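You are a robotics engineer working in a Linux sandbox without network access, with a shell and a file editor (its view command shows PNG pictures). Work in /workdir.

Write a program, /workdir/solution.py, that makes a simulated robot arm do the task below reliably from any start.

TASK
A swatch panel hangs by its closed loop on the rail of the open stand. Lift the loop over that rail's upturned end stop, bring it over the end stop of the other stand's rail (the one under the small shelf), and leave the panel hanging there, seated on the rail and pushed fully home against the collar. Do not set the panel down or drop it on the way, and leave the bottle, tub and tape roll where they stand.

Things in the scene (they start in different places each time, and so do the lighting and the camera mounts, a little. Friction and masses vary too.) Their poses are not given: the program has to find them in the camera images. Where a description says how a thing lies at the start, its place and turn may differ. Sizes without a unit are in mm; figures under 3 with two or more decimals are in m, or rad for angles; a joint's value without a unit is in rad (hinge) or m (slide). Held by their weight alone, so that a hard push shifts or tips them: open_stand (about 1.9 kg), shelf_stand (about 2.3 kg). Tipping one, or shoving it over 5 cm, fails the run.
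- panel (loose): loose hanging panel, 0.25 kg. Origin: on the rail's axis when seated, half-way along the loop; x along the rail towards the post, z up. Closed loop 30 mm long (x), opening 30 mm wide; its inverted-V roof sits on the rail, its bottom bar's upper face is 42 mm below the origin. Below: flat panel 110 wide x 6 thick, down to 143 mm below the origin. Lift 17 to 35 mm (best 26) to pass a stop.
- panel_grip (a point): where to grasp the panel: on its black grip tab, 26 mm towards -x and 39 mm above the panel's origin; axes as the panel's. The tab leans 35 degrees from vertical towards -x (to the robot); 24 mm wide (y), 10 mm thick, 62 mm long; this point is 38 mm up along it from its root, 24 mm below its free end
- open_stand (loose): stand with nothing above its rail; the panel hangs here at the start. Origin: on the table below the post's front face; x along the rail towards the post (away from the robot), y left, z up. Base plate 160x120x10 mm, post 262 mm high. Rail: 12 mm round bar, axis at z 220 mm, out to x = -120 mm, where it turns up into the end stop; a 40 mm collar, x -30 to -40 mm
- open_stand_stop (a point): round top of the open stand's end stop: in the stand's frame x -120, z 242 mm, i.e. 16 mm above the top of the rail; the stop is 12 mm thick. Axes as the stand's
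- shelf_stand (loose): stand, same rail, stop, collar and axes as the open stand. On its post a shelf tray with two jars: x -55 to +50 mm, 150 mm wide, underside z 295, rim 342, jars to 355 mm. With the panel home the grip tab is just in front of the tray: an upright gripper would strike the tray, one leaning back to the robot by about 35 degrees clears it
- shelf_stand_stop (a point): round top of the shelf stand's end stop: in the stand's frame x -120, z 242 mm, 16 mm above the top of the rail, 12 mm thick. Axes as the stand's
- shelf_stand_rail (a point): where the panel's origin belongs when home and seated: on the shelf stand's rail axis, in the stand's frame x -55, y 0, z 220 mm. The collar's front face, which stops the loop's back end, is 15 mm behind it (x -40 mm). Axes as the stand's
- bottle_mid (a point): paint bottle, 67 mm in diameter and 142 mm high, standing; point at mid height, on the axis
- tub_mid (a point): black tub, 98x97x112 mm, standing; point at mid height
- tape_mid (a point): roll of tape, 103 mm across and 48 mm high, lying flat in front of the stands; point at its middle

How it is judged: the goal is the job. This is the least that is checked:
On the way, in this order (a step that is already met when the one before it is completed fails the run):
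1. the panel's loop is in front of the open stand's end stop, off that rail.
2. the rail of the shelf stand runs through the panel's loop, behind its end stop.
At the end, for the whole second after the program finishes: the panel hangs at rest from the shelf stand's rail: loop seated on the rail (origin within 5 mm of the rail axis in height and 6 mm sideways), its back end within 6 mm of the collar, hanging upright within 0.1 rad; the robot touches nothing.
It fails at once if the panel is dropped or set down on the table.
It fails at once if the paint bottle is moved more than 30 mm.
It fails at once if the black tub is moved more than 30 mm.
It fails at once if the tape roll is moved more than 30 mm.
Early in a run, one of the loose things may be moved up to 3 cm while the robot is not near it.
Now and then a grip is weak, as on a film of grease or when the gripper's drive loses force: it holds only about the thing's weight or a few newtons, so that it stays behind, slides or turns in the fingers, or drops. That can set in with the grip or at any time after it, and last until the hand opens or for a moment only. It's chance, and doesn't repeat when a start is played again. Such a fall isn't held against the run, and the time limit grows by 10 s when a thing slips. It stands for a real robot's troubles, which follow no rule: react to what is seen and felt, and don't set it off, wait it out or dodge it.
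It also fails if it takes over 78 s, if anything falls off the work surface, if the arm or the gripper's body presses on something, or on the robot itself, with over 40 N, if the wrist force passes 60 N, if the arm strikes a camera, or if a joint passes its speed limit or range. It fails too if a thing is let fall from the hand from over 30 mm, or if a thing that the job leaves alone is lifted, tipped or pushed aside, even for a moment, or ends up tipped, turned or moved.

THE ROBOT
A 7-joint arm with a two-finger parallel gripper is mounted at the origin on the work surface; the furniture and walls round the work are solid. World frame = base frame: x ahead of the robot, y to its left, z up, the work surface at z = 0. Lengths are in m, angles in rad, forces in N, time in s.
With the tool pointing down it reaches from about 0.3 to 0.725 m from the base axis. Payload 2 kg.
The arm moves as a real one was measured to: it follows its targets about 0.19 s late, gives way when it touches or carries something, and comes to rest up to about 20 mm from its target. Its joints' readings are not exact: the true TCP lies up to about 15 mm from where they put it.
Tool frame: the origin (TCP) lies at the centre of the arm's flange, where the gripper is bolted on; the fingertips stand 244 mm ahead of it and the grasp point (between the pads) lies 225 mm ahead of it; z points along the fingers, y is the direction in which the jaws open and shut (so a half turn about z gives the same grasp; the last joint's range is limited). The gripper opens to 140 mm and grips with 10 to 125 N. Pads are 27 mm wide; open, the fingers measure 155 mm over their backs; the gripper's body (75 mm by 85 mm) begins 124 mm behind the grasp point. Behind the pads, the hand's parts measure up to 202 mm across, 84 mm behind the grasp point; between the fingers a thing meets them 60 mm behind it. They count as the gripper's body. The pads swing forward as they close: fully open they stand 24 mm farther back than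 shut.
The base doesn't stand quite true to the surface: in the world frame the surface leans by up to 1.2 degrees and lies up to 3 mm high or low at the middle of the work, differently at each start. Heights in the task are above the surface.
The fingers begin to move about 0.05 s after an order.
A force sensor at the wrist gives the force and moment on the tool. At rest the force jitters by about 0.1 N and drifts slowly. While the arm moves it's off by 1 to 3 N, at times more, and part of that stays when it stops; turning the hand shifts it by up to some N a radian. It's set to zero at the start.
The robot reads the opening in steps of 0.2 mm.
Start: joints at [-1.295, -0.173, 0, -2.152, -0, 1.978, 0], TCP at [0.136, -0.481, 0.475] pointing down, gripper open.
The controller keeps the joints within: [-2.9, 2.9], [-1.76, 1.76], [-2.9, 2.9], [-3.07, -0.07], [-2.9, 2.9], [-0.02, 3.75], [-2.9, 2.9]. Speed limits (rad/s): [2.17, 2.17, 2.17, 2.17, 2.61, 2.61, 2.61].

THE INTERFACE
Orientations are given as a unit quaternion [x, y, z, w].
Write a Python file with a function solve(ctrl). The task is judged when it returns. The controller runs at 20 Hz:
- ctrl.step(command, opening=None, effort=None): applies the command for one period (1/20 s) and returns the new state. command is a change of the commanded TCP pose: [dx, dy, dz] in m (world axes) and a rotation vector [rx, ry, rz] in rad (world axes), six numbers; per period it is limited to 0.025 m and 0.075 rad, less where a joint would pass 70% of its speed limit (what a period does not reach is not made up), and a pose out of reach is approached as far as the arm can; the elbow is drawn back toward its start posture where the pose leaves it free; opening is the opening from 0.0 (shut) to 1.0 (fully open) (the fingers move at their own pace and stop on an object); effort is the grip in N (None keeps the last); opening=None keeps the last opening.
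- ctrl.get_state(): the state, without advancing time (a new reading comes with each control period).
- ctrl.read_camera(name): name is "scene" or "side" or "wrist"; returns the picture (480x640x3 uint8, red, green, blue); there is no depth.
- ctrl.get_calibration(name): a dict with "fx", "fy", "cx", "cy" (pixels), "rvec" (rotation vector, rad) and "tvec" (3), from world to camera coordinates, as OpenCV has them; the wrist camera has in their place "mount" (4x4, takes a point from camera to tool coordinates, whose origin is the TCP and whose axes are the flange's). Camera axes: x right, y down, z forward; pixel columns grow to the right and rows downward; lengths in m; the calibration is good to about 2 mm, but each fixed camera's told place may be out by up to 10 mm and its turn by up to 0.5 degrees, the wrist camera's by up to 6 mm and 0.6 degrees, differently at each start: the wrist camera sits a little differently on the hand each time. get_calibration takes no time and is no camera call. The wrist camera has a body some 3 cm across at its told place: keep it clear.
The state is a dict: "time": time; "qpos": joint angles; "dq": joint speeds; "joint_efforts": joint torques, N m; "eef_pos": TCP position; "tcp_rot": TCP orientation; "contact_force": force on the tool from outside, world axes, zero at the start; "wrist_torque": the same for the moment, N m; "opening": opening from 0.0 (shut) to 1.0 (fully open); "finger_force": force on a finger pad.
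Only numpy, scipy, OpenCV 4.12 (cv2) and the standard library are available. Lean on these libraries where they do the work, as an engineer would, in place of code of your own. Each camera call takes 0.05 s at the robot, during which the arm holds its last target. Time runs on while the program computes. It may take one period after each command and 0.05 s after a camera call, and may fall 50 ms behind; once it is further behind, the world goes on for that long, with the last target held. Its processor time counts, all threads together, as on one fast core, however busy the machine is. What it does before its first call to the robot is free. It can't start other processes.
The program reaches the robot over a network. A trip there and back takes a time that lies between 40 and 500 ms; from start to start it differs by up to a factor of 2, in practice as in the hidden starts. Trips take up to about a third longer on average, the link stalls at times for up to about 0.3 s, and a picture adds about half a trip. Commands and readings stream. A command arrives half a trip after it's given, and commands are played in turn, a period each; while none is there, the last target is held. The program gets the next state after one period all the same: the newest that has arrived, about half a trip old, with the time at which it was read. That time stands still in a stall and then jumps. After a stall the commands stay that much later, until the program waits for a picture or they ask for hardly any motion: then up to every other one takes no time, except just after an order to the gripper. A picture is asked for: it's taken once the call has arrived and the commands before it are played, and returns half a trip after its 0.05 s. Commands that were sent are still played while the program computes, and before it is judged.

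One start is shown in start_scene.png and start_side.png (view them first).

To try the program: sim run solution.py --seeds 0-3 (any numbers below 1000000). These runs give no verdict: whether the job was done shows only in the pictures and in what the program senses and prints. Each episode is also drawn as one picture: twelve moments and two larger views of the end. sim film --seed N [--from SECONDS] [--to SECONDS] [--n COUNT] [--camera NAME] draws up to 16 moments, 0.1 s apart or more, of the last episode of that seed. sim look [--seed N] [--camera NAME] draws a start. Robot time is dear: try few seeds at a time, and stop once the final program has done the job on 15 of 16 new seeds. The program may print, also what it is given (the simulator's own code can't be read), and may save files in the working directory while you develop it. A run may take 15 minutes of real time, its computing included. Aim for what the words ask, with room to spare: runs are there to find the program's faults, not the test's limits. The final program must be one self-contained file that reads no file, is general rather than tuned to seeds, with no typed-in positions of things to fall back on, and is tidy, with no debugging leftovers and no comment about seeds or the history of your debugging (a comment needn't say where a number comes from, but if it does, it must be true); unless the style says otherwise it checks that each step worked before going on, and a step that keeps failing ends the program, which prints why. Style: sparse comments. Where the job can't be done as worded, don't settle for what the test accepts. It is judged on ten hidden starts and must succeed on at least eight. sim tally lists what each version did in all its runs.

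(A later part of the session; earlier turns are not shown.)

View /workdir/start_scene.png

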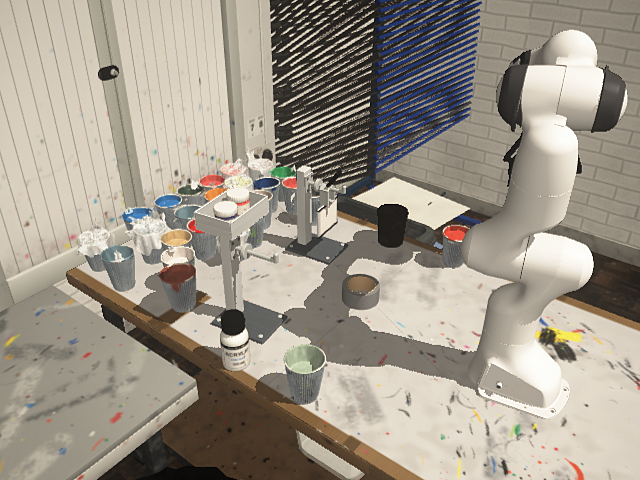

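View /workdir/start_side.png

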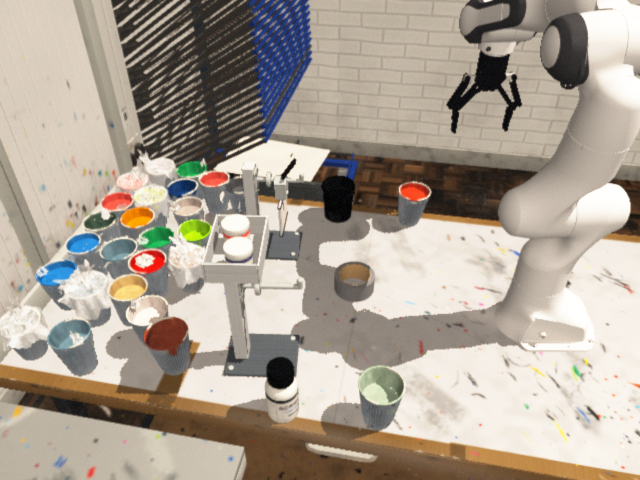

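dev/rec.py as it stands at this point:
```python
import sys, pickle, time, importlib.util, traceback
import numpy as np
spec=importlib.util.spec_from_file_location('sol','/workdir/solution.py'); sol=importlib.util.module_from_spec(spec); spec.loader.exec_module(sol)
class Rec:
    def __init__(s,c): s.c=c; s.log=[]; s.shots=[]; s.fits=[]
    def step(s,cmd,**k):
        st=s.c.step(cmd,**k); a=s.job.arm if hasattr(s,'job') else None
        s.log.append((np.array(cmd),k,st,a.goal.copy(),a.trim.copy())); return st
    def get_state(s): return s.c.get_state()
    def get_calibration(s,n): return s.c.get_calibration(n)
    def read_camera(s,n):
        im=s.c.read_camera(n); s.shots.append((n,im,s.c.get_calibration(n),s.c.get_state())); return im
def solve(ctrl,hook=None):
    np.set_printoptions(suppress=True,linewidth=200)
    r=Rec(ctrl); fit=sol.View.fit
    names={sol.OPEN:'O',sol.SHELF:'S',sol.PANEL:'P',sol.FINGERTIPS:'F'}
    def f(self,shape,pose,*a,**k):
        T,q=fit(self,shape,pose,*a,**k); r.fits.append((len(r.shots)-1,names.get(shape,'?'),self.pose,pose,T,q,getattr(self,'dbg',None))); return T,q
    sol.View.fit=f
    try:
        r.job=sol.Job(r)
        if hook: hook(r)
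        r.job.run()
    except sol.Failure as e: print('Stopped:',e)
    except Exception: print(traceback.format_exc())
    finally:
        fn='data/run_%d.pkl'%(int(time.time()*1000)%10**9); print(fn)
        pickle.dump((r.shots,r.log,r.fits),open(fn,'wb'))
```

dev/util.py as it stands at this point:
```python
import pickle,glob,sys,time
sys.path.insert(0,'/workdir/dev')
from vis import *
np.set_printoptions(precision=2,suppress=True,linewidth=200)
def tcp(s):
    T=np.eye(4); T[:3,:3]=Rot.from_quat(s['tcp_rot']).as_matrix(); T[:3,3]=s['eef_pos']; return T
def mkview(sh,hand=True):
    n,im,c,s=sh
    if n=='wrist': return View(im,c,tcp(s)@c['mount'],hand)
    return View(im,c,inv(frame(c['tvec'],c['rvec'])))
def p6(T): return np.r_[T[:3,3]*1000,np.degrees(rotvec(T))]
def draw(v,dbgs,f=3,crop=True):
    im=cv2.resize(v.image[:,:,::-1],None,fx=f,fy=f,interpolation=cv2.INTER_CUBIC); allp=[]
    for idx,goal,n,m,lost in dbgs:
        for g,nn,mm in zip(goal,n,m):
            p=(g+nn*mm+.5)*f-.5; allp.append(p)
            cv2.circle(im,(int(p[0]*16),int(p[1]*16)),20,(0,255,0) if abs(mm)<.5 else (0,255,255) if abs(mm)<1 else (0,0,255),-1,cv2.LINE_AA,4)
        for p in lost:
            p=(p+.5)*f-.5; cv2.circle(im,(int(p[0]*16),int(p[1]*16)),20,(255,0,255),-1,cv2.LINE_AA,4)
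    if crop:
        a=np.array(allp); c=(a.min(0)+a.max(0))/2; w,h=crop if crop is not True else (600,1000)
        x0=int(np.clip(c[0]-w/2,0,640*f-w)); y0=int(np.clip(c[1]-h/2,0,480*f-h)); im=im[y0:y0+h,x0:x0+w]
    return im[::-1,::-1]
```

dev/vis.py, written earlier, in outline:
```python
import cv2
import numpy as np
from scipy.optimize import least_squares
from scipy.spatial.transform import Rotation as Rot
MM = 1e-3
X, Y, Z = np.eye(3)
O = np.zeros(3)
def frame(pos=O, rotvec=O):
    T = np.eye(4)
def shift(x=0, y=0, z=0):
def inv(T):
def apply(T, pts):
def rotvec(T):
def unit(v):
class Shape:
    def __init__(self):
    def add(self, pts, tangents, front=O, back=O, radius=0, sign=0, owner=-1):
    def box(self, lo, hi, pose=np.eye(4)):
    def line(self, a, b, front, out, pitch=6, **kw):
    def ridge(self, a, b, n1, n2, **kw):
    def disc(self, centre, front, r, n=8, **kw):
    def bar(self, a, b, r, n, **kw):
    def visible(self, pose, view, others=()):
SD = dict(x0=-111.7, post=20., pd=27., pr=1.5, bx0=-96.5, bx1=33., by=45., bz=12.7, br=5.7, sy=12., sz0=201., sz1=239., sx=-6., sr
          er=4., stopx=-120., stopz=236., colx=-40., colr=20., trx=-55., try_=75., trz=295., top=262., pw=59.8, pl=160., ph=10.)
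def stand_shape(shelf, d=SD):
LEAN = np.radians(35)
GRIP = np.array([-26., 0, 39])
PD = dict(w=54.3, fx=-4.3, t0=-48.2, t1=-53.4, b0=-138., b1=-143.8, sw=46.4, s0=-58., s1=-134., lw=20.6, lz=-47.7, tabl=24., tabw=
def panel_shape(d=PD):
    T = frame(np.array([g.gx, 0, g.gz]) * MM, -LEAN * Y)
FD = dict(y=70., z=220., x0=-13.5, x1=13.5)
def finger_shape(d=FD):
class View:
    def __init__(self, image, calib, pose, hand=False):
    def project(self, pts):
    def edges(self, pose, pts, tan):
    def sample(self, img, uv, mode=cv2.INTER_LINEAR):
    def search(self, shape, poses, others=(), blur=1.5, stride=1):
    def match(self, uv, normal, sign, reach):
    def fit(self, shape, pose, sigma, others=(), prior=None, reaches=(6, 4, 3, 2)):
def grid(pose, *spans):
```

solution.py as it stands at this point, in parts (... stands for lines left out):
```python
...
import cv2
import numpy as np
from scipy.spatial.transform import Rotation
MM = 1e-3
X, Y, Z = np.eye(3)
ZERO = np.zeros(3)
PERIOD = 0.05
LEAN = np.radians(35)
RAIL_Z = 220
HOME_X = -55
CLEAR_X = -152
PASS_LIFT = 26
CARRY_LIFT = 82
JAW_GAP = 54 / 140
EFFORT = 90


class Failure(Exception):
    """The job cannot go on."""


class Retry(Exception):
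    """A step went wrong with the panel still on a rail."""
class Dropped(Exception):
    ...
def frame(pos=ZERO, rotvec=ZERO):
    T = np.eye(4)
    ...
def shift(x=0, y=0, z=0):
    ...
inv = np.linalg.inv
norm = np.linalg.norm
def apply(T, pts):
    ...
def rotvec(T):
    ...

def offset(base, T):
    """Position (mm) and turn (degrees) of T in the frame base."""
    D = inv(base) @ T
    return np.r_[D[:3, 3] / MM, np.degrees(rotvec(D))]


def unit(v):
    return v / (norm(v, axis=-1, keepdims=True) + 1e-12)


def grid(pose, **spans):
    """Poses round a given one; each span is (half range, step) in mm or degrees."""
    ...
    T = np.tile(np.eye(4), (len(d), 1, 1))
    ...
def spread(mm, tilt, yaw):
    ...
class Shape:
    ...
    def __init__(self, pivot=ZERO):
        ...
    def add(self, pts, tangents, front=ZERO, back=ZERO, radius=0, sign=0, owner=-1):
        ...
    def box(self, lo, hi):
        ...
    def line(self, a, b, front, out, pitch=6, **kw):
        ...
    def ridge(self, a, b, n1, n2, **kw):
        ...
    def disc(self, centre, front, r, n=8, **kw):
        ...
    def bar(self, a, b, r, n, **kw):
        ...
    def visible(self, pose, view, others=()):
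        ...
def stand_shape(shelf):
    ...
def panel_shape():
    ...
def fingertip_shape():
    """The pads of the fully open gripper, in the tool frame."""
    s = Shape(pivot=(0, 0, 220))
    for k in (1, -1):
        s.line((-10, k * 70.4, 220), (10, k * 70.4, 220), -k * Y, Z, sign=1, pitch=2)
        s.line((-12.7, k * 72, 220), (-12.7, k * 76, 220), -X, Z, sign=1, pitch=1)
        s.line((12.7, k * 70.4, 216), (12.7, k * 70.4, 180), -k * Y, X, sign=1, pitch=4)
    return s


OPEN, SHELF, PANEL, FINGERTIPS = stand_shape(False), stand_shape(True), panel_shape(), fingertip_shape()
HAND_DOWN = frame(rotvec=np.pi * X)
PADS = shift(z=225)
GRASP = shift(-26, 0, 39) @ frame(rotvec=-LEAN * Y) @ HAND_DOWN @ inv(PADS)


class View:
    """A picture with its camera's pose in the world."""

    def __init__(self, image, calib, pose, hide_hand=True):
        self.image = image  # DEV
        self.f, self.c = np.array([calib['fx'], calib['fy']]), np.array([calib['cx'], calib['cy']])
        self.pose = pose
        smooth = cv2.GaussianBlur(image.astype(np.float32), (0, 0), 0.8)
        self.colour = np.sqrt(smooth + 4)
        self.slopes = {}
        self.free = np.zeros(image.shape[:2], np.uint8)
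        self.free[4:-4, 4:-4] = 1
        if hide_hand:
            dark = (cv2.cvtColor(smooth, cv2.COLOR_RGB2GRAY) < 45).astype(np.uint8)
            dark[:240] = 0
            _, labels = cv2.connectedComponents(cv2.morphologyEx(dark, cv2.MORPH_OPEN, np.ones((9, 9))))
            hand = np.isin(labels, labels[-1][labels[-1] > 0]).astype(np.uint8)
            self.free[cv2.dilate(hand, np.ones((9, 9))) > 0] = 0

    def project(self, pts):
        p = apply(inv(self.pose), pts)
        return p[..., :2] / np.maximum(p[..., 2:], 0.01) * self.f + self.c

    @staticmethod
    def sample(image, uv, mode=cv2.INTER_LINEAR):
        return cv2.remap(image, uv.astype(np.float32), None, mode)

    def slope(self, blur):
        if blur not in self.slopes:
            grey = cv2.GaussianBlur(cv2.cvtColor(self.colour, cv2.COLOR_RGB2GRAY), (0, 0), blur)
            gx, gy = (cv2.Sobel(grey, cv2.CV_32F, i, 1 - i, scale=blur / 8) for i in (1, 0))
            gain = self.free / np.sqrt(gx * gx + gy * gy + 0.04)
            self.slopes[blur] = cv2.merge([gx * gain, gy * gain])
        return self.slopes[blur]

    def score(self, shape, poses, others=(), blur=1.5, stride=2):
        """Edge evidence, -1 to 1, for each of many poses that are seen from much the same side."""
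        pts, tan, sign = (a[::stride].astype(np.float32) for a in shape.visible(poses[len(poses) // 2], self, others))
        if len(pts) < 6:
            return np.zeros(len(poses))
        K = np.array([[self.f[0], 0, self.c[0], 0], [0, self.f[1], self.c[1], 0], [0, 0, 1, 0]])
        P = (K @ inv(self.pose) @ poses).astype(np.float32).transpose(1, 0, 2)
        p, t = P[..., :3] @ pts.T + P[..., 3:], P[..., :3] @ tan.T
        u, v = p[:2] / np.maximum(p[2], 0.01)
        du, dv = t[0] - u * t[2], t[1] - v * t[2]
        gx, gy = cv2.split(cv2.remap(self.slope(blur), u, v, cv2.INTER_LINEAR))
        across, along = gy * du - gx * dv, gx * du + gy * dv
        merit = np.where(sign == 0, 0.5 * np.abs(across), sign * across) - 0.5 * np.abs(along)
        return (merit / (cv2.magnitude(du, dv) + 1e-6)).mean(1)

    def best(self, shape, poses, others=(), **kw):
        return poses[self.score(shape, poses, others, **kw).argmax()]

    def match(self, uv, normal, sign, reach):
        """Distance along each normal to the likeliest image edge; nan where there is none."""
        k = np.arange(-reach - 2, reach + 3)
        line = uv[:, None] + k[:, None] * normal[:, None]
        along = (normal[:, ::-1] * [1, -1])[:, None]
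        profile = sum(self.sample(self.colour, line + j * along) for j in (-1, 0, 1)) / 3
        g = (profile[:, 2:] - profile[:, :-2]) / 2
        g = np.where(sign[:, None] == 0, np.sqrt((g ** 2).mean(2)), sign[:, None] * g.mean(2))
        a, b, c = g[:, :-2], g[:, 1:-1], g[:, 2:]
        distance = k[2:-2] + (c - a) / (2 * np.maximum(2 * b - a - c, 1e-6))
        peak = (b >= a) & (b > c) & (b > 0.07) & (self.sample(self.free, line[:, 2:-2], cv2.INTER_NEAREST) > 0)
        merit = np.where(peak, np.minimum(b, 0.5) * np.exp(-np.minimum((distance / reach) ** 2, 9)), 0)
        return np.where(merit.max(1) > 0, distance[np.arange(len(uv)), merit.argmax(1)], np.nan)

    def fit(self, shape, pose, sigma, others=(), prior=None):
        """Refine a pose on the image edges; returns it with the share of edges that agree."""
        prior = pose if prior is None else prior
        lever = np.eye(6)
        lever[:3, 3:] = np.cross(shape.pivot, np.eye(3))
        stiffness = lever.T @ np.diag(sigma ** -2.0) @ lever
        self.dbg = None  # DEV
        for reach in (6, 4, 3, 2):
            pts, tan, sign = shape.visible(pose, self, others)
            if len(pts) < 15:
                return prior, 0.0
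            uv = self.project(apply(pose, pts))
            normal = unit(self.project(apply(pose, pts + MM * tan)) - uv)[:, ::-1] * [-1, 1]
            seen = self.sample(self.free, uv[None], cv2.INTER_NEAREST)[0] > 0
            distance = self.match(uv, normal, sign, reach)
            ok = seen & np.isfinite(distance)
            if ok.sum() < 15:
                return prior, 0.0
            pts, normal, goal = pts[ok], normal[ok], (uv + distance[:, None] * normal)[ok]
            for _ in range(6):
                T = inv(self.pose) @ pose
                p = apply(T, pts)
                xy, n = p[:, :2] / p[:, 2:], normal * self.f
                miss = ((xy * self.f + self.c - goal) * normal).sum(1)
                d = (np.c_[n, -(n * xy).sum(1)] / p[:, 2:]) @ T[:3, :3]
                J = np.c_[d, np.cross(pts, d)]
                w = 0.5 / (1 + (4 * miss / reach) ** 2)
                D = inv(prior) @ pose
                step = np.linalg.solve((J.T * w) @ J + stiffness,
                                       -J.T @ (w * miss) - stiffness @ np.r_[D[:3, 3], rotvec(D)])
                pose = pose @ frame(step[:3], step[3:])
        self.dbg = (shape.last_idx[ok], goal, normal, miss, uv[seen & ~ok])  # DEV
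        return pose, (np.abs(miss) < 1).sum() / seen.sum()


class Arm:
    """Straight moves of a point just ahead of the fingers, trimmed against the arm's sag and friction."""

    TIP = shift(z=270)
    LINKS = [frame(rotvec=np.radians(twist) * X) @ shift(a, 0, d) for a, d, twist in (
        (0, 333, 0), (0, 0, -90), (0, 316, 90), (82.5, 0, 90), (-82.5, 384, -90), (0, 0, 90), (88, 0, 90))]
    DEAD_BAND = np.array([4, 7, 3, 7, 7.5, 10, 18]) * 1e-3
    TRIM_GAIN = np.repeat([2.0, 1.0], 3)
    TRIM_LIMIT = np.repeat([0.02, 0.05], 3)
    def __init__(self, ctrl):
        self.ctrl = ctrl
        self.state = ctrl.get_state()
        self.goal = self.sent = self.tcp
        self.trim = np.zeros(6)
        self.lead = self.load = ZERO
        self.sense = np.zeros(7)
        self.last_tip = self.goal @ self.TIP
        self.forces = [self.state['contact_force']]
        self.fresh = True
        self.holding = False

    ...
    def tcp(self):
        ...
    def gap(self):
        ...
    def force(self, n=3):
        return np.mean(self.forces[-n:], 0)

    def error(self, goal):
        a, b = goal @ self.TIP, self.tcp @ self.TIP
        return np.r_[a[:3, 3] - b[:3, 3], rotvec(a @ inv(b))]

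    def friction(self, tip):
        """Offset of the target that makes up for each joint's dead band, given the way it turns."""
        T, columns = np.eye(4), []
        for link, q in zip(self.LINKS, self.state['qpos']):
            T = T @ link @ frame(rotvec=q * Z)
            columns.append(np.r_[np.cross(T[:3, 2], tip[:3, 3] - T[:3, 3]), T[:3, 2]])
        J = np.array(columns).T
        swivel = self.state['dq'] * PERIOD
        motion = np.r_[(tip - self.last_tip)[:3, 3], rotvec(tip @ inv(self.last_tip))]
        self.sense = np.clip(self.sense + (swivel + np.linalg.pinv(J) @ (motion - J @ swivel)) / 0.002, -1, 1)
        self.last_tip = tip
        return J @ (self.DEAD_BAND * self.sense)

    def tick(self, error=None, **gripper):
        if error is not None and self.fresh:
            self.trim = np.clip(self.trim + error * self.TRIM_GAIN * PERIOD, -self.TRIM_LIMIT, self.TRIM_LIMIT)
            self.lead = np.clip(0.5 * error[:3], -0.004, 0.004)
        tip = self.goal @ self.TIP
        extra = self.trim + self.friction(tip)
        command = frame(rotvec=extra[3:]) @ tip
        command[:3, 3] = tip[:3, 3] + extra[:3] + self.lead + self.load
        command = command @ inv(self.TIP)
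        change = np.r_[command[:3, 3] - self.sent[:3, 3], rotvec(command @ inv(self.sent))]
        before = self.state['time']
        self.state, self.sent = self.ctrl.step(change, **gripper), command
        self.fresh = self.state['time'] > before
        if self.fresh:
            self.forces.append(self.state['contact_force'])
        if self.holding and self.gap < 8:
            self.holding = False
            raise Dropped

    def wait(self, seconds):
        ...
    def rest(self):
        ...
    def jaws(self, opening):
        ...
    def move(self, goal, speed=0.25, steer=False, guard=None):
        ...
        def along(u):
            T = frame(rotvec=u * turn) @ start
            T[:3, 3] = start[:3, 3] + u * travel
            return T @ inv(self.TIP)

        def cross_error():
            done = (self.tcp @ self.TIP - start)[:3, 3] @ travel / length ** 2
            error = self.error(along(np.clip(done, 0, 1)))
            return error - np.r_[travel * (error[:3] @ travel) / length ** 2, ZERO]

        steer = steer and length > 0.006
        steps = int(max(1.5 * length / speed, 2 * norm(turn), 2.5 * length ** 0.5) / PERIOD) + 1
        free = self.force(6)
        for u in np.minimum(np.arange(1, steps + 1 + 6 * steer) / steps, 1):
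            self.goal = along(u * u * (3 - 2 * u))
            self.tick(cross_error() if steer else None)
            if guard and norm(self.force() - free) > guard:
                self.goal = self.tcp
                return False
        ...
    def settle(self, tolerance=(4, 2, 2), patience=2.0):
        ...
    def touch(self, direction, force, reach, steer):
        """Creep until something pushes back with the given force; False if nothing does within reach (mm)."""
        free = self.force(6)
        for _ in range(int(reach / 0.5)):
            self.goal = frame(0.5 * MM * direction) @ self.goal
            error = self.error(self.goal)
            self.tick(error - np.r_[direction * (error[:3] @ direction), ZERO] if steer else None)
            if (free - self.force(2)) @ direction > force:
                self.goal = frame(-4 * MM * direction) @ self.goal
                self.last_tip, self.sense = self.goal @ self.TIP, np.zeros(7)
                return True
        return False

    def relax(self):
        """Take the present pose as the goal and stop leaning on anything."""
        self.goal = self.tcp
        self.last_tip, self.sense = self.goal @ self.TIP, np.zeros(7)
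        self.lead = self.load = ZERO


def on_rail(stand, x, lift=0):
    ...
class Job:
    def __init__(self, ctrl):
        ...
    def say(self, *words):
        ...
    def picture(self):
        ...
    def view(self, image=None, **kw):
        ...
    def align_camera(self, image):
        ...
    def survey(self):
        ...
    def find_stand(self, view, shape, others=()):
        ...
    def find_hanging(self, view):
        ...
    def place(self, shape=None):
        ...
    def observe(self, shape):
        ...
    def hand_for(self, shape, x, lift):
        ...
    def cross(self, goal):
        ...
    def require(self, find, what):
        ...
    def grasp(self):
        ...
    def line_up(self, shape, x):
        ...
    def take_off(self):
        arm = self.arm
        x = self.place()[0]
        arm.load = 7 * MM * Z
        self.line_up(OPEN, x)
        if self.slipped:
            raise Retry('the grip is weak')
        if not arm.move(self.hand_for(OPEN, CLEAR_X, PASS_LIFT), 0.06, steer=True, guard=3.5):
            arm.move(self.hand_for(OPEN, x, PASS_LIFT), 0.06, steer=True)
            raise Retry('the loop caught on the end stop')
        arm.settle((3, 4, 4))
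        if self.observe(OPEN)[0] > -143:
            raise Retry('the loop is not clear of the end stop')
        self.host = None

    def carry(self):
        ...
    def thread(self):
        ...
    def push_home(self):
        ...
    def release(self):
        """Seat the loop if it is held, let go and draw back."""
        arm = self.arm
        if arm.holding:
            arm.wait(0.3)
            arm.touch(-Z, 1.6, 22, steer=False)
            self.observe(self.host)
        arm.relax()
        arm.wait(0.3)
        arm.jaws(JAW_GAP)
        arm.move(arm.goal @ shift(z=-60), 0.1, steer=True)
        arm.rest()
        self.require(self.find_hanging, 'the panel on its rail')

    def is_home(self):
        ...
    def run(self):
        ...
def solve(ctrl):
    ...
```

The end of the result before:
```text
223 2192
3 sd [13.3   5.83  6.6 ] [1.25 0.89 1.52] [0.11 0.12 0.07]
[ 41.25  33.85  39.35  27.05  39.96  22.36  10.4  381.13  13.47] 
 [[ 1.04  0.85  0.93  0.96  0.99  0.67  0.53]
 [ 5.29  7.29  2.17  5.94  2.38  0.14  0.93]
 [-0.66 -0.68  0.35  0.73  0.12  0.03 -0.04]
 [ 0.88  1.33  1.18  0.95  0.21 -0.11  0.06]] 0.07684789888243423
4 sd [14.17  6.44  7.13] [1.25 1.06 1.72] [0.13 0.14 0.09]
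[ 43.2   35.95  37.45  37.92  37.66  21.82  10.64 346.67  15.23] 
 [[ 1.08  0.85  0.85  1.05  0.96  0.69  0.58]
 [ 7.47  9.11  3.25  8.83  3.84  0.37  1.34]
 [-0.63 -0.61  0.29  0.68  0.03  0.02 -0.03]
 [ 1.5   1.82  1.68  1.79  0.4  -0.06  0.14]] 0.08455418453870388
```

```bash
cd /workdir; python3 - <<'E'
s=open('solution.py').read()
def rep(a,b,n=1):
    global s
    assert s.count(a)>=1,a
    s=s.replace(a,b)
rep('''    DEAD_BAND = np.array([4, 7, 3, 7, 7.5, 10, 18]) * 1e-3
    TRIM_GAIN = np.repeat([2.0, 1.0], 3)
''','''    JOINT_STIFFNESS = np.diag([41, 33, 40, 27, 39, 23, 10])
    TCP_STIFFNESS = np.diag(np.repeat([390, 14], 3))
    FRICTION = np.array([0.95, 0.78, 0.85, 0.87, 0.9, 0.6, 0.48])
    BIAS = np.array([-0.66, -0.68, 0.35, 0.73, 0.12, 0, 0])
    TRIM_GAIN = np.repeat([1.5, 0.8], 3)
''')
a=s.index('    def friction('); b=s.index('        change = np.r_')
s=s[:a]+'''    def give(self, target):
        """How far the arm will fall short of a target through joint friction and the load it carries."""
        T, axes = np.eye(4), []
        for link, q in zip(self.LINKS, self.state['qpos']):
            T = T @ link @ frame(rotvec=q * Z)
            axes.append((T[:3, 2], T[:3, 3]))
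        axis, origin = np.array(axes).transpose(1, 0, 2)
        tcp = self.tcp
        J = np.c_[np.cross(axis, tcp[:3, 3] - origin), axis].T
        swivel = self.state['dq'] * PERIOD
        motion = np.r_[(target - self.target)[:3, 3], rotvec(target @ inv(self.target))]
        self.sense = np.clip(self.sense + (swivel + np.linalg.pinv(J) @ (motion - J @ swivel)) / 0.0015, -1, 1)
        self.target = target
        weight = J.T @ np.r_[self.load * Z, np.cross(0.33 * tcp[:3, 2], self.load * Z)]
        stiffness = self.JOINT_STIFFNESS + J.T @ self.TCP_STIFFNESS @ J
        return J @ np.linalg.solve(stiffness, self.FRICTION * self.sense + self.BIAS + weight)

    def tick(self, error=None, **gripper):
        if error is not None and self.fresh:
            self.trim = np.clip(self.trim + error * self.TRIM_GAIN * PERIOD, -self.TRIM_LIMIT, self.TRIM_LIMIT)
        target = nudge(self.goal @ self.TIP, self.trim) @ inv(self.TIP)
        command = nudge(target, self.give(target))
'''+s[b:]
rep('''def unit(v):''','''def nudge(T, d):
    """T moved by d[:3] and turned about its own origin by d[3:], both in world axes."""
    moved = frame(rotvec=d[3:]) @ T
    moved[:3, 3] = T[:3, 3] + d[:3]
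    return moved


def unit(v):''')
rep('''            T = frame(rotvec=u * turn) @ start
            T[:3, 3] = start[:3, 3] + u * travel
            return T @ inv(self.TIP)''','''            return nudge(start, u * np.r_[travel, turn]) @ inv(self.TIP)''')
rep("self.goal = self.sent = self.tcp","self.goal = self.target = self.sent = self.tcp")
rep('''        self.lead = self.load = ZERO
        self.sense = np.zeros(7)
        self.last_tip = self.goal @ self.TIP
''','''        self.load = 0.0
        self.sense = np.zeros(7)
''')
rep('''                self.goal = frame(-4 * MM * direction) @ self.goal
                self.last_tip, self.sense = self.goal @ self.TIP, np.zeros(7)
                return True
''','''                self.relax()
                return True
''')
rep('''        self.goal = self.tcp
        self.last_tip, self.sense = self.goal @ self.TIP, np.zeros(7)
        self.lead = self.load = ZERO
''','''        self.goal = self.target = self.tcp
        self.trim, self.sense = np.zeros(6), np.zeros(7)
''')
rep('''                self.goal = self.tcp
                return False''','''                self.relax()
                return False''')
rep("arm.load = 7 * MM * Z","arm.load = WEIGHT")
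rep("EFFORT = 90\n","EFFORT = 90\nWEIGHT = 2.5\n")
rep('''        arm.relax()
        arm.wait(0.3)
''','''        arm.relax()
        arm.load = 0.0
        arm.wait(0.2)
''')
open('solution.py','w').write(s)
E
sim run dev/rec.py --seeds 4,6 | grep -v 'stand [TF]'; python3 dev/plot.py - 7 33
```

View /workdir/pics/t2.png

```text
seed 4: ran (32.65 s, 0.81 s of it while the program computed)
  peaks (forces smoothed over 0.04 s; joint_speed as a share of its limit): {'wrist_N': 5.17, 'joint_speed': 0.33}
  printed:
      4.4 s tips [-1.6 -1.   4.5 -0.  -0.  -0.4] 0.98
      4.4 s panel [-73.6  -0.1  -1.4   0.4   0.8   0.2] 0.96
      8.8 s panel [-77.9  -0.1   1.6   0.    0.2   0.2] 0.98
     10.7 s panel [-76.    0.1   1.7  -0.    0.7   0.3] 0.96
     12.4 s rel [-75.9   0.    1.3   0.    0.6   0.3] held [ 0.   0.7 -2.7 -0.  -0.1 -0. ] stand d [-0.4  0.9 -0.9  0.   0.1 -0. ] 0.96 0.93 [1.2 0.1 0.1] 54.0 0
     13.1 s rel [-75.3   0.    1.5   0.1   0.6   0.5] held [ 0.2  0.3 -2.7 -0.  -0.   0.2] stand d [-0.   0.2 -0.1  0.   0.   0. ] 0.94 0.91 [ 0.7 -0.2  0.5] 21.2 88
     14.4 s rel [-75.3   0.8  25.9  -0.2   0.    0. ] held [-0.   0.4 -2.7 -0.1  0.   0.1] stand d [ 0.2 -0.1 -0.2  0.1 -0.   0. ] 0.92 0.95 [ 1.2 -0.2 -2.4] 21.2 88
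     17.0 s rel [-152.6   -1.7   25.5   -0.1   -0.1   -0.1] held [ 0.2  0.5 -2.9 -0.1  0.   0.1] stand d [ 0.3  0.2  0.8  0.  -0.1  0. ] 0.93 0.89 [ 1.2 -0.1 -2.3] 21.2 88
     19.7 s rel [-200.9   38.1   81.5    0.2   -0.1   -2.4] held [ 0.2  0.5 -2.8 -0.1  0.   0.1] stand d [ 20.8 -34.5  -0.8   0.    0.    2.1] 0.93 0.6 [ 1.1 -0.8 -2.3] 21.2 88
     22.0 s rel [-150.1  -29.5   27.4   -0.3   -0.     2.1] held [-0.1  0.7 -2.6 -0.1 -0.   0.2] stand d [-0.3 26.6 -0.6  0.3  0.  -2. ] 0.94 0.82 [ 1.1  0.  -1.9] 21.2 88
     23.2 s rel [-151.3   -1.6   25.2   -0.2    0.1    0.4] held [-0.1  0.5 -2.6 -0.1 -0.   0.1] stand d [-0.2  0.1  0.2  0.1 -0.  -0.1] 0.89 0.94 [ 1.2 -0.3 -2.3] 21.2 88
     26.7 s rel [-68.1  -2.8   6.5   0.1   0.2  -0.2] held [-0.4  0.6 -2.4 -0.1  0.   0.1] stand d [ 0.2  2.3 -0.8 -0.2 -0.1  0.1] 0.9 0.75 [ 0.6 -0.3 -2.5] 21.2 88
     28.8 s rel [-59.   -0.9   2.5   0.1   0.1  -0.2] held [-0.4  0.7 -2.4 -0.2  0.1  0.1] stand d [-0.3  0.4 -0.3 -0.   0.  -0. ] 0.91 0.9 [-1.7  0.  -0.3] 21.2 88
     31.2 s panel [-59.4   0.1   2.3   0.3   0.    0.9] 0.95
     31.2 s the panel hangs at home
    data/run_217655607.pkl
seed 6: ran (36.84 s, 0.62 s of it while the program computed)
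  peaks (forces smoothed over 0.04 s; joint_speed as a share of its limit): {'wrist_N': 5.18, 'joint_speed': 0.33}
  printed:
      4.5 s tips [-0.2 -2.7 -5.3 -0.   0.  -0.3] 1.0
      4.5 s panel [-90.1   0.3  -0.2   0.1   0.5  -0.4] 0.98
     10.2 s panel [-90.4   0.    1.6   0.    0.7   0.1] 0.98
     11.6 s panel [-89.1  -0.2   1.3   0.1   1.    0.3] 0.96
     13.9 s rel [-88.8  -0.2   1.2   0.1   1.    0.1] held [-2.7  0.7 -2.8 -0.   0.1 -0.3] stand d [-1.2  1.1 -1.5  0.1  0.1  0.1] 0.98 0.91 [-1.4 -0.8 -0.6] 54.0 0
     14.9 s rel [-88.8  -0.2   1.4   0.1   1.    0.1] held [-2.1  0.1 -2.8 -0.1  0.1 -0.2] stand d [ 0.1 -0.3  0.  -0.  -0.   0.1] 0.96 0.93 [-1.1 -0.2 -1. ] 21.4 88
     16.0 s rel [-87.6  -0.   26.9   0.1   0.1   0.1] held [-2.   0.1 -3.1 -0.1  0.2 -0.1] stand d [ 0.1 -0.6 -0.4  0.  -0.   0. ] 0.92 0.91 [-1.3 -0.1 -3. ] 21.4 88
     18.3 s rel [-151.9   -1.1   25.3   -0.3   -0.3   -0.1] held [-2.4  0.3 -2.7 -0.2  0.1 -0.2] stand d [-0.2  0.4  1.3  0.   0.  -0. ] 0.96 0.91 [-1.3 -0.4 -3.2] 21.4 88
     22.7 s rel [-180.3    0.7   81.3    0.3   -0.1    0. ] held [-2.2  0.1 -2.9 -0.1  0.2 -0.1] stand d [25.  14.5 -1.1 -0.   0.2 -0.2] 0.95 0.5 [-1.5 -0.1 -3.2] 21.4 88
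     24.5 s rel [-172.8    6.6   26.    -0.1    0.4   -2.2] held [-2.1  0.1 -3.  -0.2  0.1 -0.2] stand d [23.  -4.  -0.3  0.  -0.3  2. ] 0.92 0.72 [-1.3 -0.5 -3.1] 21.4 88
     26.0 s rel [-150.3   -6.4   26.8   -0.2    0.     1.9] held [-2.6  0.3 -2.5 -0.2  0.1 -0.2] stand d [-1.3  4.2  0.   0.1 -0.1 -2. ] 0.91 0.87 [-1.2 -0.4 -3.1] 21.4 88
     26.9 s rel [-150.9    2.2   24.4   -0.3    0.4    1. ] held [-2.2  0.1 -2.9 -0.1  0.2 -0.1] stand d [ 0.3 -1.   0.2  0.1 -0.1 -0.1] 0.91 0.8 [-1.3 -0.4 -3.1] 21.4 88
     30.5 s rel [-67.2  -2.7   6.    0.2   0.   -0.1] held [-2.5  0.2 -2.8 -0.1  0.2 -0.1] stand d [-0.1  1.8 -0.7 -0.2 -0.   0.1] 0.87 0.87 [-1.4 -0.5 -3.1] 21.4 88
     33.0 s rel [-56.9  -0.    0.7   0.3   0.2  -0. ] held [-2.  -0.  -3.2 -0.1  0.4 -0.1] stand d [-0.4  0.4 -0.4 -0.   0.   0.1] 0.89 0.86 [-3.8 -0.2 -1.5] 21.4 88
     35.4 s panel [-56.1  -0.2   0.2   0.1   0.7   0.4] 0.92
     35.4 s the panel hangs at home
    data/run_217661520.pkl
seed 4 drawn, picture: /workdir/pics/film_22_4.png
seed 6 drawn, picture: /workdir/pics/film_22_6.png
2 run
```

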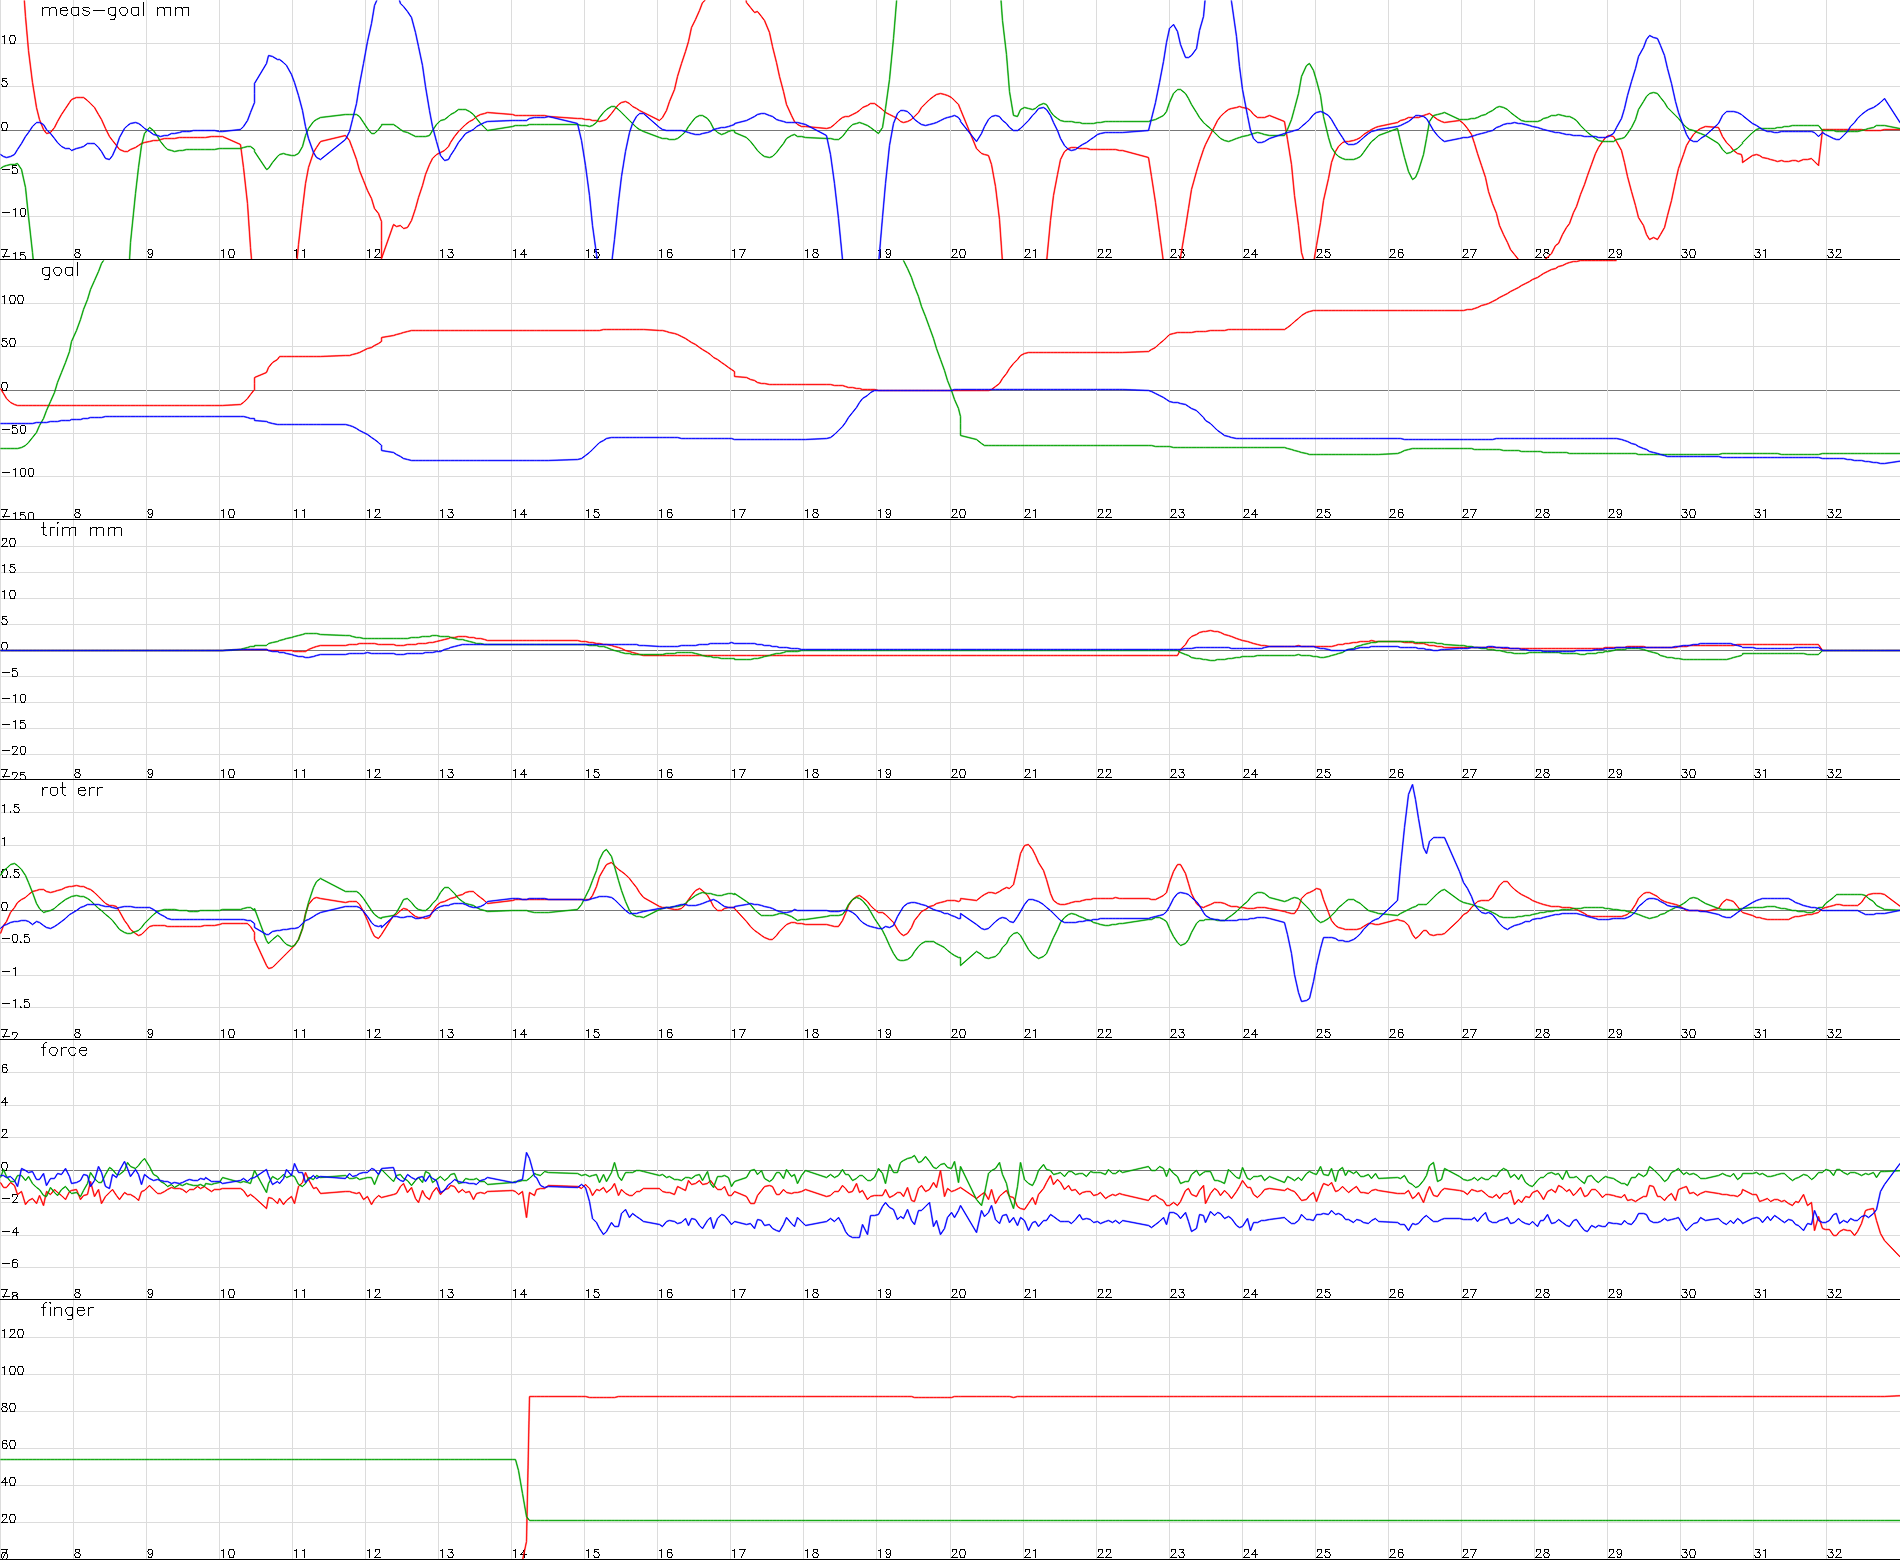

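```bash
cd /workdir; cat > dev/t5.py <<'E'
import sys,pickle,glob; sys.path.insert(0,'/workdir')
from solution import *
np.set_printoptions(precision=1,suppress=True,linewidth=200)
for f in sorted(glob.glob('data/run_*'))[1:]:
    shots,log,fits=pickle.load(open(f,'rb')); print(f)
    S=[x for x in fits if x[1]=='S']; T0=S[1][4]; print('  teach %.1f'%shots[S[1][0]][3]['time'],offset(np.eye(4),T0),'final',offset(T0,S[-1][4]))
    for i in sorted({x[0] for x in fits if x[1]=='O'})[1:]:
        cam=[x[2] for x in fits if x[0]==i][0]; v=View(shots[i][1],shots[i][2],cam)
        T=v.best(SHELF,grid(T0,x=(40,5),y=(40,5),yaw=(9,3)),blur=2.5); T=v.best(SHELF,grid(T,x=(18,3),y=(9,3),z=(16,4),yaw=(2,2)))
        T,q=v.fit(SHELF,T,spread(20,1.5,5)); print('   %.1f'%shots[i][3]['time'],offset(on_rail(T0,-80),on_rail(T,-80)),'%.2f'%q,len(v.dbg[0]) if v.dbg else 0)
E
python3 dev/t5.py
```

```text
data/run_217025823.pkl
  teach 6.0 [ 707.9 -126.8   11.2    0.8   -1.4   -8.7] final [ 0.3  1.1 -0.3  0.1 -0.3 -0.2]
   8.4 [ 0.8  1.9 -2.3  0.4 -0.2  0.2] 0.89 123
   10.1 [ 0.5  3.2 -0.4  0.5  0.   0.2] 0.88 151
   12.2 [ 1.1  3.4 -4.1  0.4 -0.4  0.4] 0.89 137
   12.9 [ 1.1  3.3 -1.8  0.7  0.1  0.3] 0.86 153
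   14.0 [ 0.6  3.8 -0.9  0.6  0.   0.3] 0.83 165
   18.3 [ 2.3  3.2 -3.5  0.5 -0.4  0.4] 0.86 117
data/run_217026391.pkl
  teach 6.1 [ 686.1 -114.    12.6    0.2   -0.9    3.1] final [  1.8 -15.7  -1.9  -0.1   0.2  -0.3]
   9.2 [ -1.2 -11.8   2.1   0.6  -0.5   0. ] 0.84 169
   10.9 [ -0.2 -11.2   1.8   0.4  -0.5  -0.1] 0.83 168
   13.2 [-0.5 -9.7  0.8  0.4 -0.3 -0.2] 0.93 126
   13.9 [-0.3 -9.3  1.2  0.4 -0.2 -0.3] 0.93 128
   15.8 [ -0.3 -10.    0.1   0.4  -0.4  -0.1] 0.90 144
   18.6 [ -1.  -10.8   0.6   0.7  -0.5  -0. ] 0.85 179
data/run_217074934.pkl
  teach 7.2 [732.7  93.5  14.    1.3  -1.   -9.1] final [-26.2   8.3  -2.4   0.2   0.3  -0.3]
   11.7 [-25.1   1.1  -3.3  -0.6   0.4  -0.3] 0.93 181
   13.3 [-25.5   3.8  -2.8  -0.7   0.2  -0.2] 0.95 94
   15.2 [-26.2   1.9  -1.6  -0.3   0.5   0.2] 0.96 67
   16.0 [-26.1   3.5  -3.4  -0.4   0.2  -0.2] 0.94 65
   19.8 [-25.7   2.9  -4.   -0.7   0.3  -0.3] 0.97 127
   21.4 [-25.6   3.2  -2.8  -0.8   0.1  -0.2] 0.95 93
   23.6 [-26.4   2.8  -2.8  -0.5   0.1  -0.2] 0.97 59
   24.2 [-26.5   3.1  -2.9  -0.5   0.2  -0.1] 0.95 59
   26.0 [-25.6   4.1  -3.6  -0.7   0.2  -0.2] 0.93 72
   28.9 [-26.6   3.1  -4.1  -0.7   0.3  -0.1] 0.93 115
data/run_217452741.pkl
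  teach 7.4 [638.2 153.2  13.8   0.8  -2.4  -7.1] final [ 1.9  0.3 -2.4  0.1  0.3 -0. ]
   10.4 [ 4.1 -8.4 -2.2 -0.6  0.1 -0.7] 0.83 207
   12.2 [ 5.3 -5.4 -3.2 -0.5  0.4 -0.2] 0.84 197
   14.3 [ 3.1 -5.6 -2.6 -0.4  0.  -0.1] 0.82 174
   15.1 [ 2.9 -5.2 -2.7 -0.4 -0.  -0.1] 0.79 168
   16.7 [ 4.2 -4.3 -2.7 -0.6  0.2 -0.2] 0.78 171
   18.9 [ 3.8 -6.4 -2.8 -0.7  0.2 -0.2] 0.82 201
data/run_217483179.pkl
  teach 6.1 [ 686.2 -114.1   12.4    0.3   -1.     2.9] final [  1.6 -15.1  -0.8  -0.1   0.    0.1]
   9.3 [ -1.3 -12.    2.4   0.5  -0.4   0.3] 0.86 157
   11.0 [ -0.4 -11.2   1.7   0.3  -0.3   0.1] 0.87 172
   12.7 [ -0.5 -10.8   1.5   0.3  -0.2  -0.1] 0.92 126
   13.4 [-0.1 -9.5  1.6  0.4 -0.  -0.1] 0.92 129
   17.3 [ -0.  -11.8   1.2   0.5  -0.4   0.1] 0.84 181
   19.1 [ -0.2 -11.5   2.    0.4  -0.4   0.2] 0.85 172
   21.1 [-0.1 -9.4  1.2  0.4 -0.2 -0. ] 0.94 125
   21.8 [-0.2 -9.7  1.2  0.5 -0.1 -0. ] 0.94 126
   24.3 [ 0.  -9.8  0.7  0.5 -0.3  0.2] 0.90 145
   29.2 [ -0.5 -10.8   1.5   0.7  -0.3   0.2] 0.84 178
data/run_217655607.pkl
  teach 6.3 [ 689.2 -102.3   14.8   -0.5   -0.4   -7. ] final [19.4 -6.1 -1.9  0.1 -0.2  0. ]
   8.8 [16.4 -4.5  0.4  0.5 -0.4  0.2] 0.93 164
   10.7 [16.6 -5.3 -1.3  0.5 -0.5  0.2] 0.93 195
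   12.4 [17.  -4.4 -2.1  0.6 -0.3  0.2] 0.93 175
   13.1 [16.9 -4.2 -2.1  0.6 -0.3  0.2] 0.95 191
   14.4 [17.1 -4.2 -2.3  0.6 -0.3  0.1] 0.91 200
   17.0 [16.8 -4.4 -1.   0.7 -0.4  0.3] 0.90 170
data/run_217661520.pkl
  teach 6.6 [ 730.3 -139.8   11.    -0.1   -0.1   -4.3] final [23.4 -0.  -0.2 -0.1 -0.6 -0.1]
   10.2 [20.7 -0.2  0.7  0.8 -0.4  0.3] 0.91 156
   11.6 [21.2  1.1  1.3  0.7 -0.3  0.3] 0.90 180
   13.9 [20.5  2.2 -0.6  0.8 -0.2  0.3] 0.92 157
   14.9 [20.4  2.2 -0.3  0.7 -0.2  0.3] 0.90 171
   16.0 [20.7  1.6 -0.8  0.7 -0.2  0.3] 0.91 189
   18.3 [20.4  1.6  0.1  0.9 -0.4  0.4] 0.89 192
```

```bash
cd /workdir; cat > dev/cal3.py <<'E'
from util import *
import vis
items=[]
for f in sorted(glob.glob('data/run_*')):
    shots,log,fits=pickle.load(open(f,'rb'))
    for i in range(len(shots)):
        fs={x[1]:x for x in fits if x[0]==i}
        if 'P' not in fs: continue
        for k in 'OS':
            if k in fs and min(fs[k][5],fs['P'][5])>.7:
                d=p6(inv(fs[k][4])@fs['P'][4])
                if abs(d[1])<4 and abs(d[2]-220)<4 and -110<d[0]<-50: items.append([View(shots[i][1],shots[i][2],fs[k][2],True),fs['P'][4],fs[k][4],k=='S',shots[i][3]['opening']<.2,i==0])
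print(len(items))
sg=np.array([.02,.02,.02,.03,.03,.1])
fs='x0 pd bx0 bx1 by bz sz0 sz1 sx er pl pw post sy trx trz try_ colx br'.split(); fp='w t0 t1 b0 b1 sw lw lz iw tr fx gx gz tabw'.split()
DS=dict(SD); DP=dict(PD)
for it in range(6):
    B_=[stand_shape(False,DS),stand_shape(True,DS)]; P_=panel_shape(DP)
    n=len(fs)+len(fp); H=np.zeros((n,n)); b=np.zeros(n); rel=[]
    pB=[[stand_shape(s,{**DS,k:DS[k]+.01}) for k in fs] for s in (0,1)]; pP=[panel_shape({**DP,k:DP[k]+.01}) for k in fp]
    for ps in items:
        v=ps[0]; rows=[]; sh_=int(ps[3])
        for j,(sh,pert) in enumerate([(P_,pP),(B_[sh_],pB[sh_])]):
            ps[1+j],q=v.fit(sh,ps[1+j],sg,[(P_,ps[1])] if j else [],reaches=(4,3,3))
            idx,goal,nrm,miss,_=v.dbg; T=ps[1+j]
            def res(shape,T):
                R=shape.rows[idx]; eye=apply(inv(T),v.pose[:3,3]); p=R[:,:3]+R[:,12:13]*unit(np.cross(unit(R[:,:3]-eye),R[:,3:6]))
                return ((v.project(apply(T,p))-goal)*nrm).sum(1)
            r=res(sh,T); w=np.sqrt(1/(1+(r/.6)**2))
            J=np.zeros((len(r),12+n))
            J[:,6*j:6*j+6]=np.array([(res(sh,T@frame(e[:3],e[3:]))-r)/1e-5 for e in np.eye(6)*1e-5]).T
            o=12+(len(fs) if j==0 else 0); J[:,o:o+len(pert)]=np.array([(res(s,T)-r)/.01 for s in pert]).T
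            rows.append(np.c_[J,r]*w[:,None])
        def con(a,b_): 
            d=p6(inv(b_)@a); return np.array([d[1]/.3,(d[2]-220)/.2,d[4]/.05*(not ps[4]),d[5]/.3*(not ps[4]),(d[0]+55.2)/.2*ps[3]])
        c=con(ps[1],ps[2]); J=np.zeros((5,12+n))
        for i,e in enumerate(np.eye(6)*1e-5):
            E=frame(e[:3],e[3:]); J[:,i]=(con(ps[1]@E,ps[2])-c)/1e-5; J[:,6+i]=(con(ps[1],ps[2]@E)-c)/1e-5
        rows.append(np.c_[J,c]); rel.append(np.r_[p6(inv(ps[2])@ps[1]),ps[3:]])
        M=np.vstack(rows); Jp,Jd,r=M[:,:12],M[:,12:-1],M[:,-1]
        Ai=np.linalg.inv(Jp.T@Jp+np.diag(np.tile(.1/sg**2,2))); B=Jp.T@Jd
        H+=Jd.T@Jd-B.T@Ai@B; b+=Jd.T@r-B.T@Ai@(Jp.T@r)
    pr=np.array([100. if k in('pl','pw') else 10 if k in ('colx','trx','trz','try_') else 2 for k in fs+fp]); d0=np.array([DS[k]-SD[k] for k in fs]+[DP[k]-PD[k] for k in fp])
    dx=-np.linalg.solve(H+np.diag(pr),b+pr*d0)
    for k,d in zip(fs,dx): DS[k]+=float(d)
    for k,d in zip(fp,dx[len(fs):]): DP[k]+=float(d)
    rel=np.array(rel)
    if it in (0,5):
      for nm,m in (('survey',rel[:,8]==1),('open',(rel[:,6]==0)&(rel[:,8]==0)&(rel[:,7]==0)),('open grip',(rel[:,6]==0)&(rel[:,7]==1)),('home',(rel[:,6]==1)&(rel[:,7]==0)),('home grip',(rel[:,6]==1)&(rel[:,7]==1))): print(nm,m.sum(),rel[m,:6].mean(0),rel[m,:6].std(0))
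print({k:round(DS[k],2) for k in fs},{k:round(DP[k],2) for k in fp})
E
python3 dev/cal3.py
```

```text
64
survey 7 [-77.88  -0.54 219.7    0.02   0.39  -0.  ] [10.21  0.78  2.07  0.25  0.43  0.25]
open 29 [-74.47  -0.01 221.03  -0.     0.46   0.1 ] [12.31  0.24  0.65  0.1   0.37  0.26]
open grip 10 [-71.76  -0.07 220.76  -0.05   0.8    0.18] [12.53  0.36  0.71  0.22  0.52  0.5 ]
home 9 [-58.1    0.17 220.96   0.06  -0.03   0.29] [2.11 0.19 1.16 0.26 0.4  0.6 ]
home grip 9 [-56.59  -0.21 220.71   0.04   0.26  -0.05] [1.51 0.84 0.9  0.18 0.41 0.24]
survey 7 [-75.02  -0.15 217.75  -0.02   0.2   -0.09] [9.9  1.2  2.36 0.27 0.46 0.27]
open 29 [-73.    -0.04 220.08  -0.06   0.03   0.07] [12.49  0.23  0.67  0.1   0.39  0.25]
open grip 10 [-70.26  -0.24 219.82  -0.04   0.42   0.19] [12.74  0.3   0.72  0.21  0.6   0.47]
home 9 [-56.31   0.07 220.18   0.01  -0.33   0.26] [2.2  0.2  1.21 0.26 0.4  0.6 ]
home grip 9 [-55.04  -0.29 220.22   0.01  -0.07  -0.06] [1.52 0.81 0.93 0.19 0.41 0.26]
{'x0': -109.9, 'pd': 27.16, 'bx0': -95.26, 'bx1': 34.06, 'by': 45.04, 'bz': 13.26, 'sz0': 200.86, 'sz1': 238.91, 'sx': -5.15, 'er': 3.98, 'pl': 160.02, 'pw': 59.75, 'post': 20.13, 'sy': 12.05, 'trx': -54.89, 'trz': 295.3, 'try_': 75.33, 'colx': -40.63, 'br': 5.89} {'w': 54.59, 't0': -47.89, 't1': -53.28, 'b0': -137.64, 'b1': -143.84, 'sw': 46.57, 'lw': 20.94, 'lz': -48.02, 'iw': 15.27, 'tr': 3.76, 'fx': -5.03, 'gx': -26.23, 'gz': 39.93, 'tabw': 11.53}
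```

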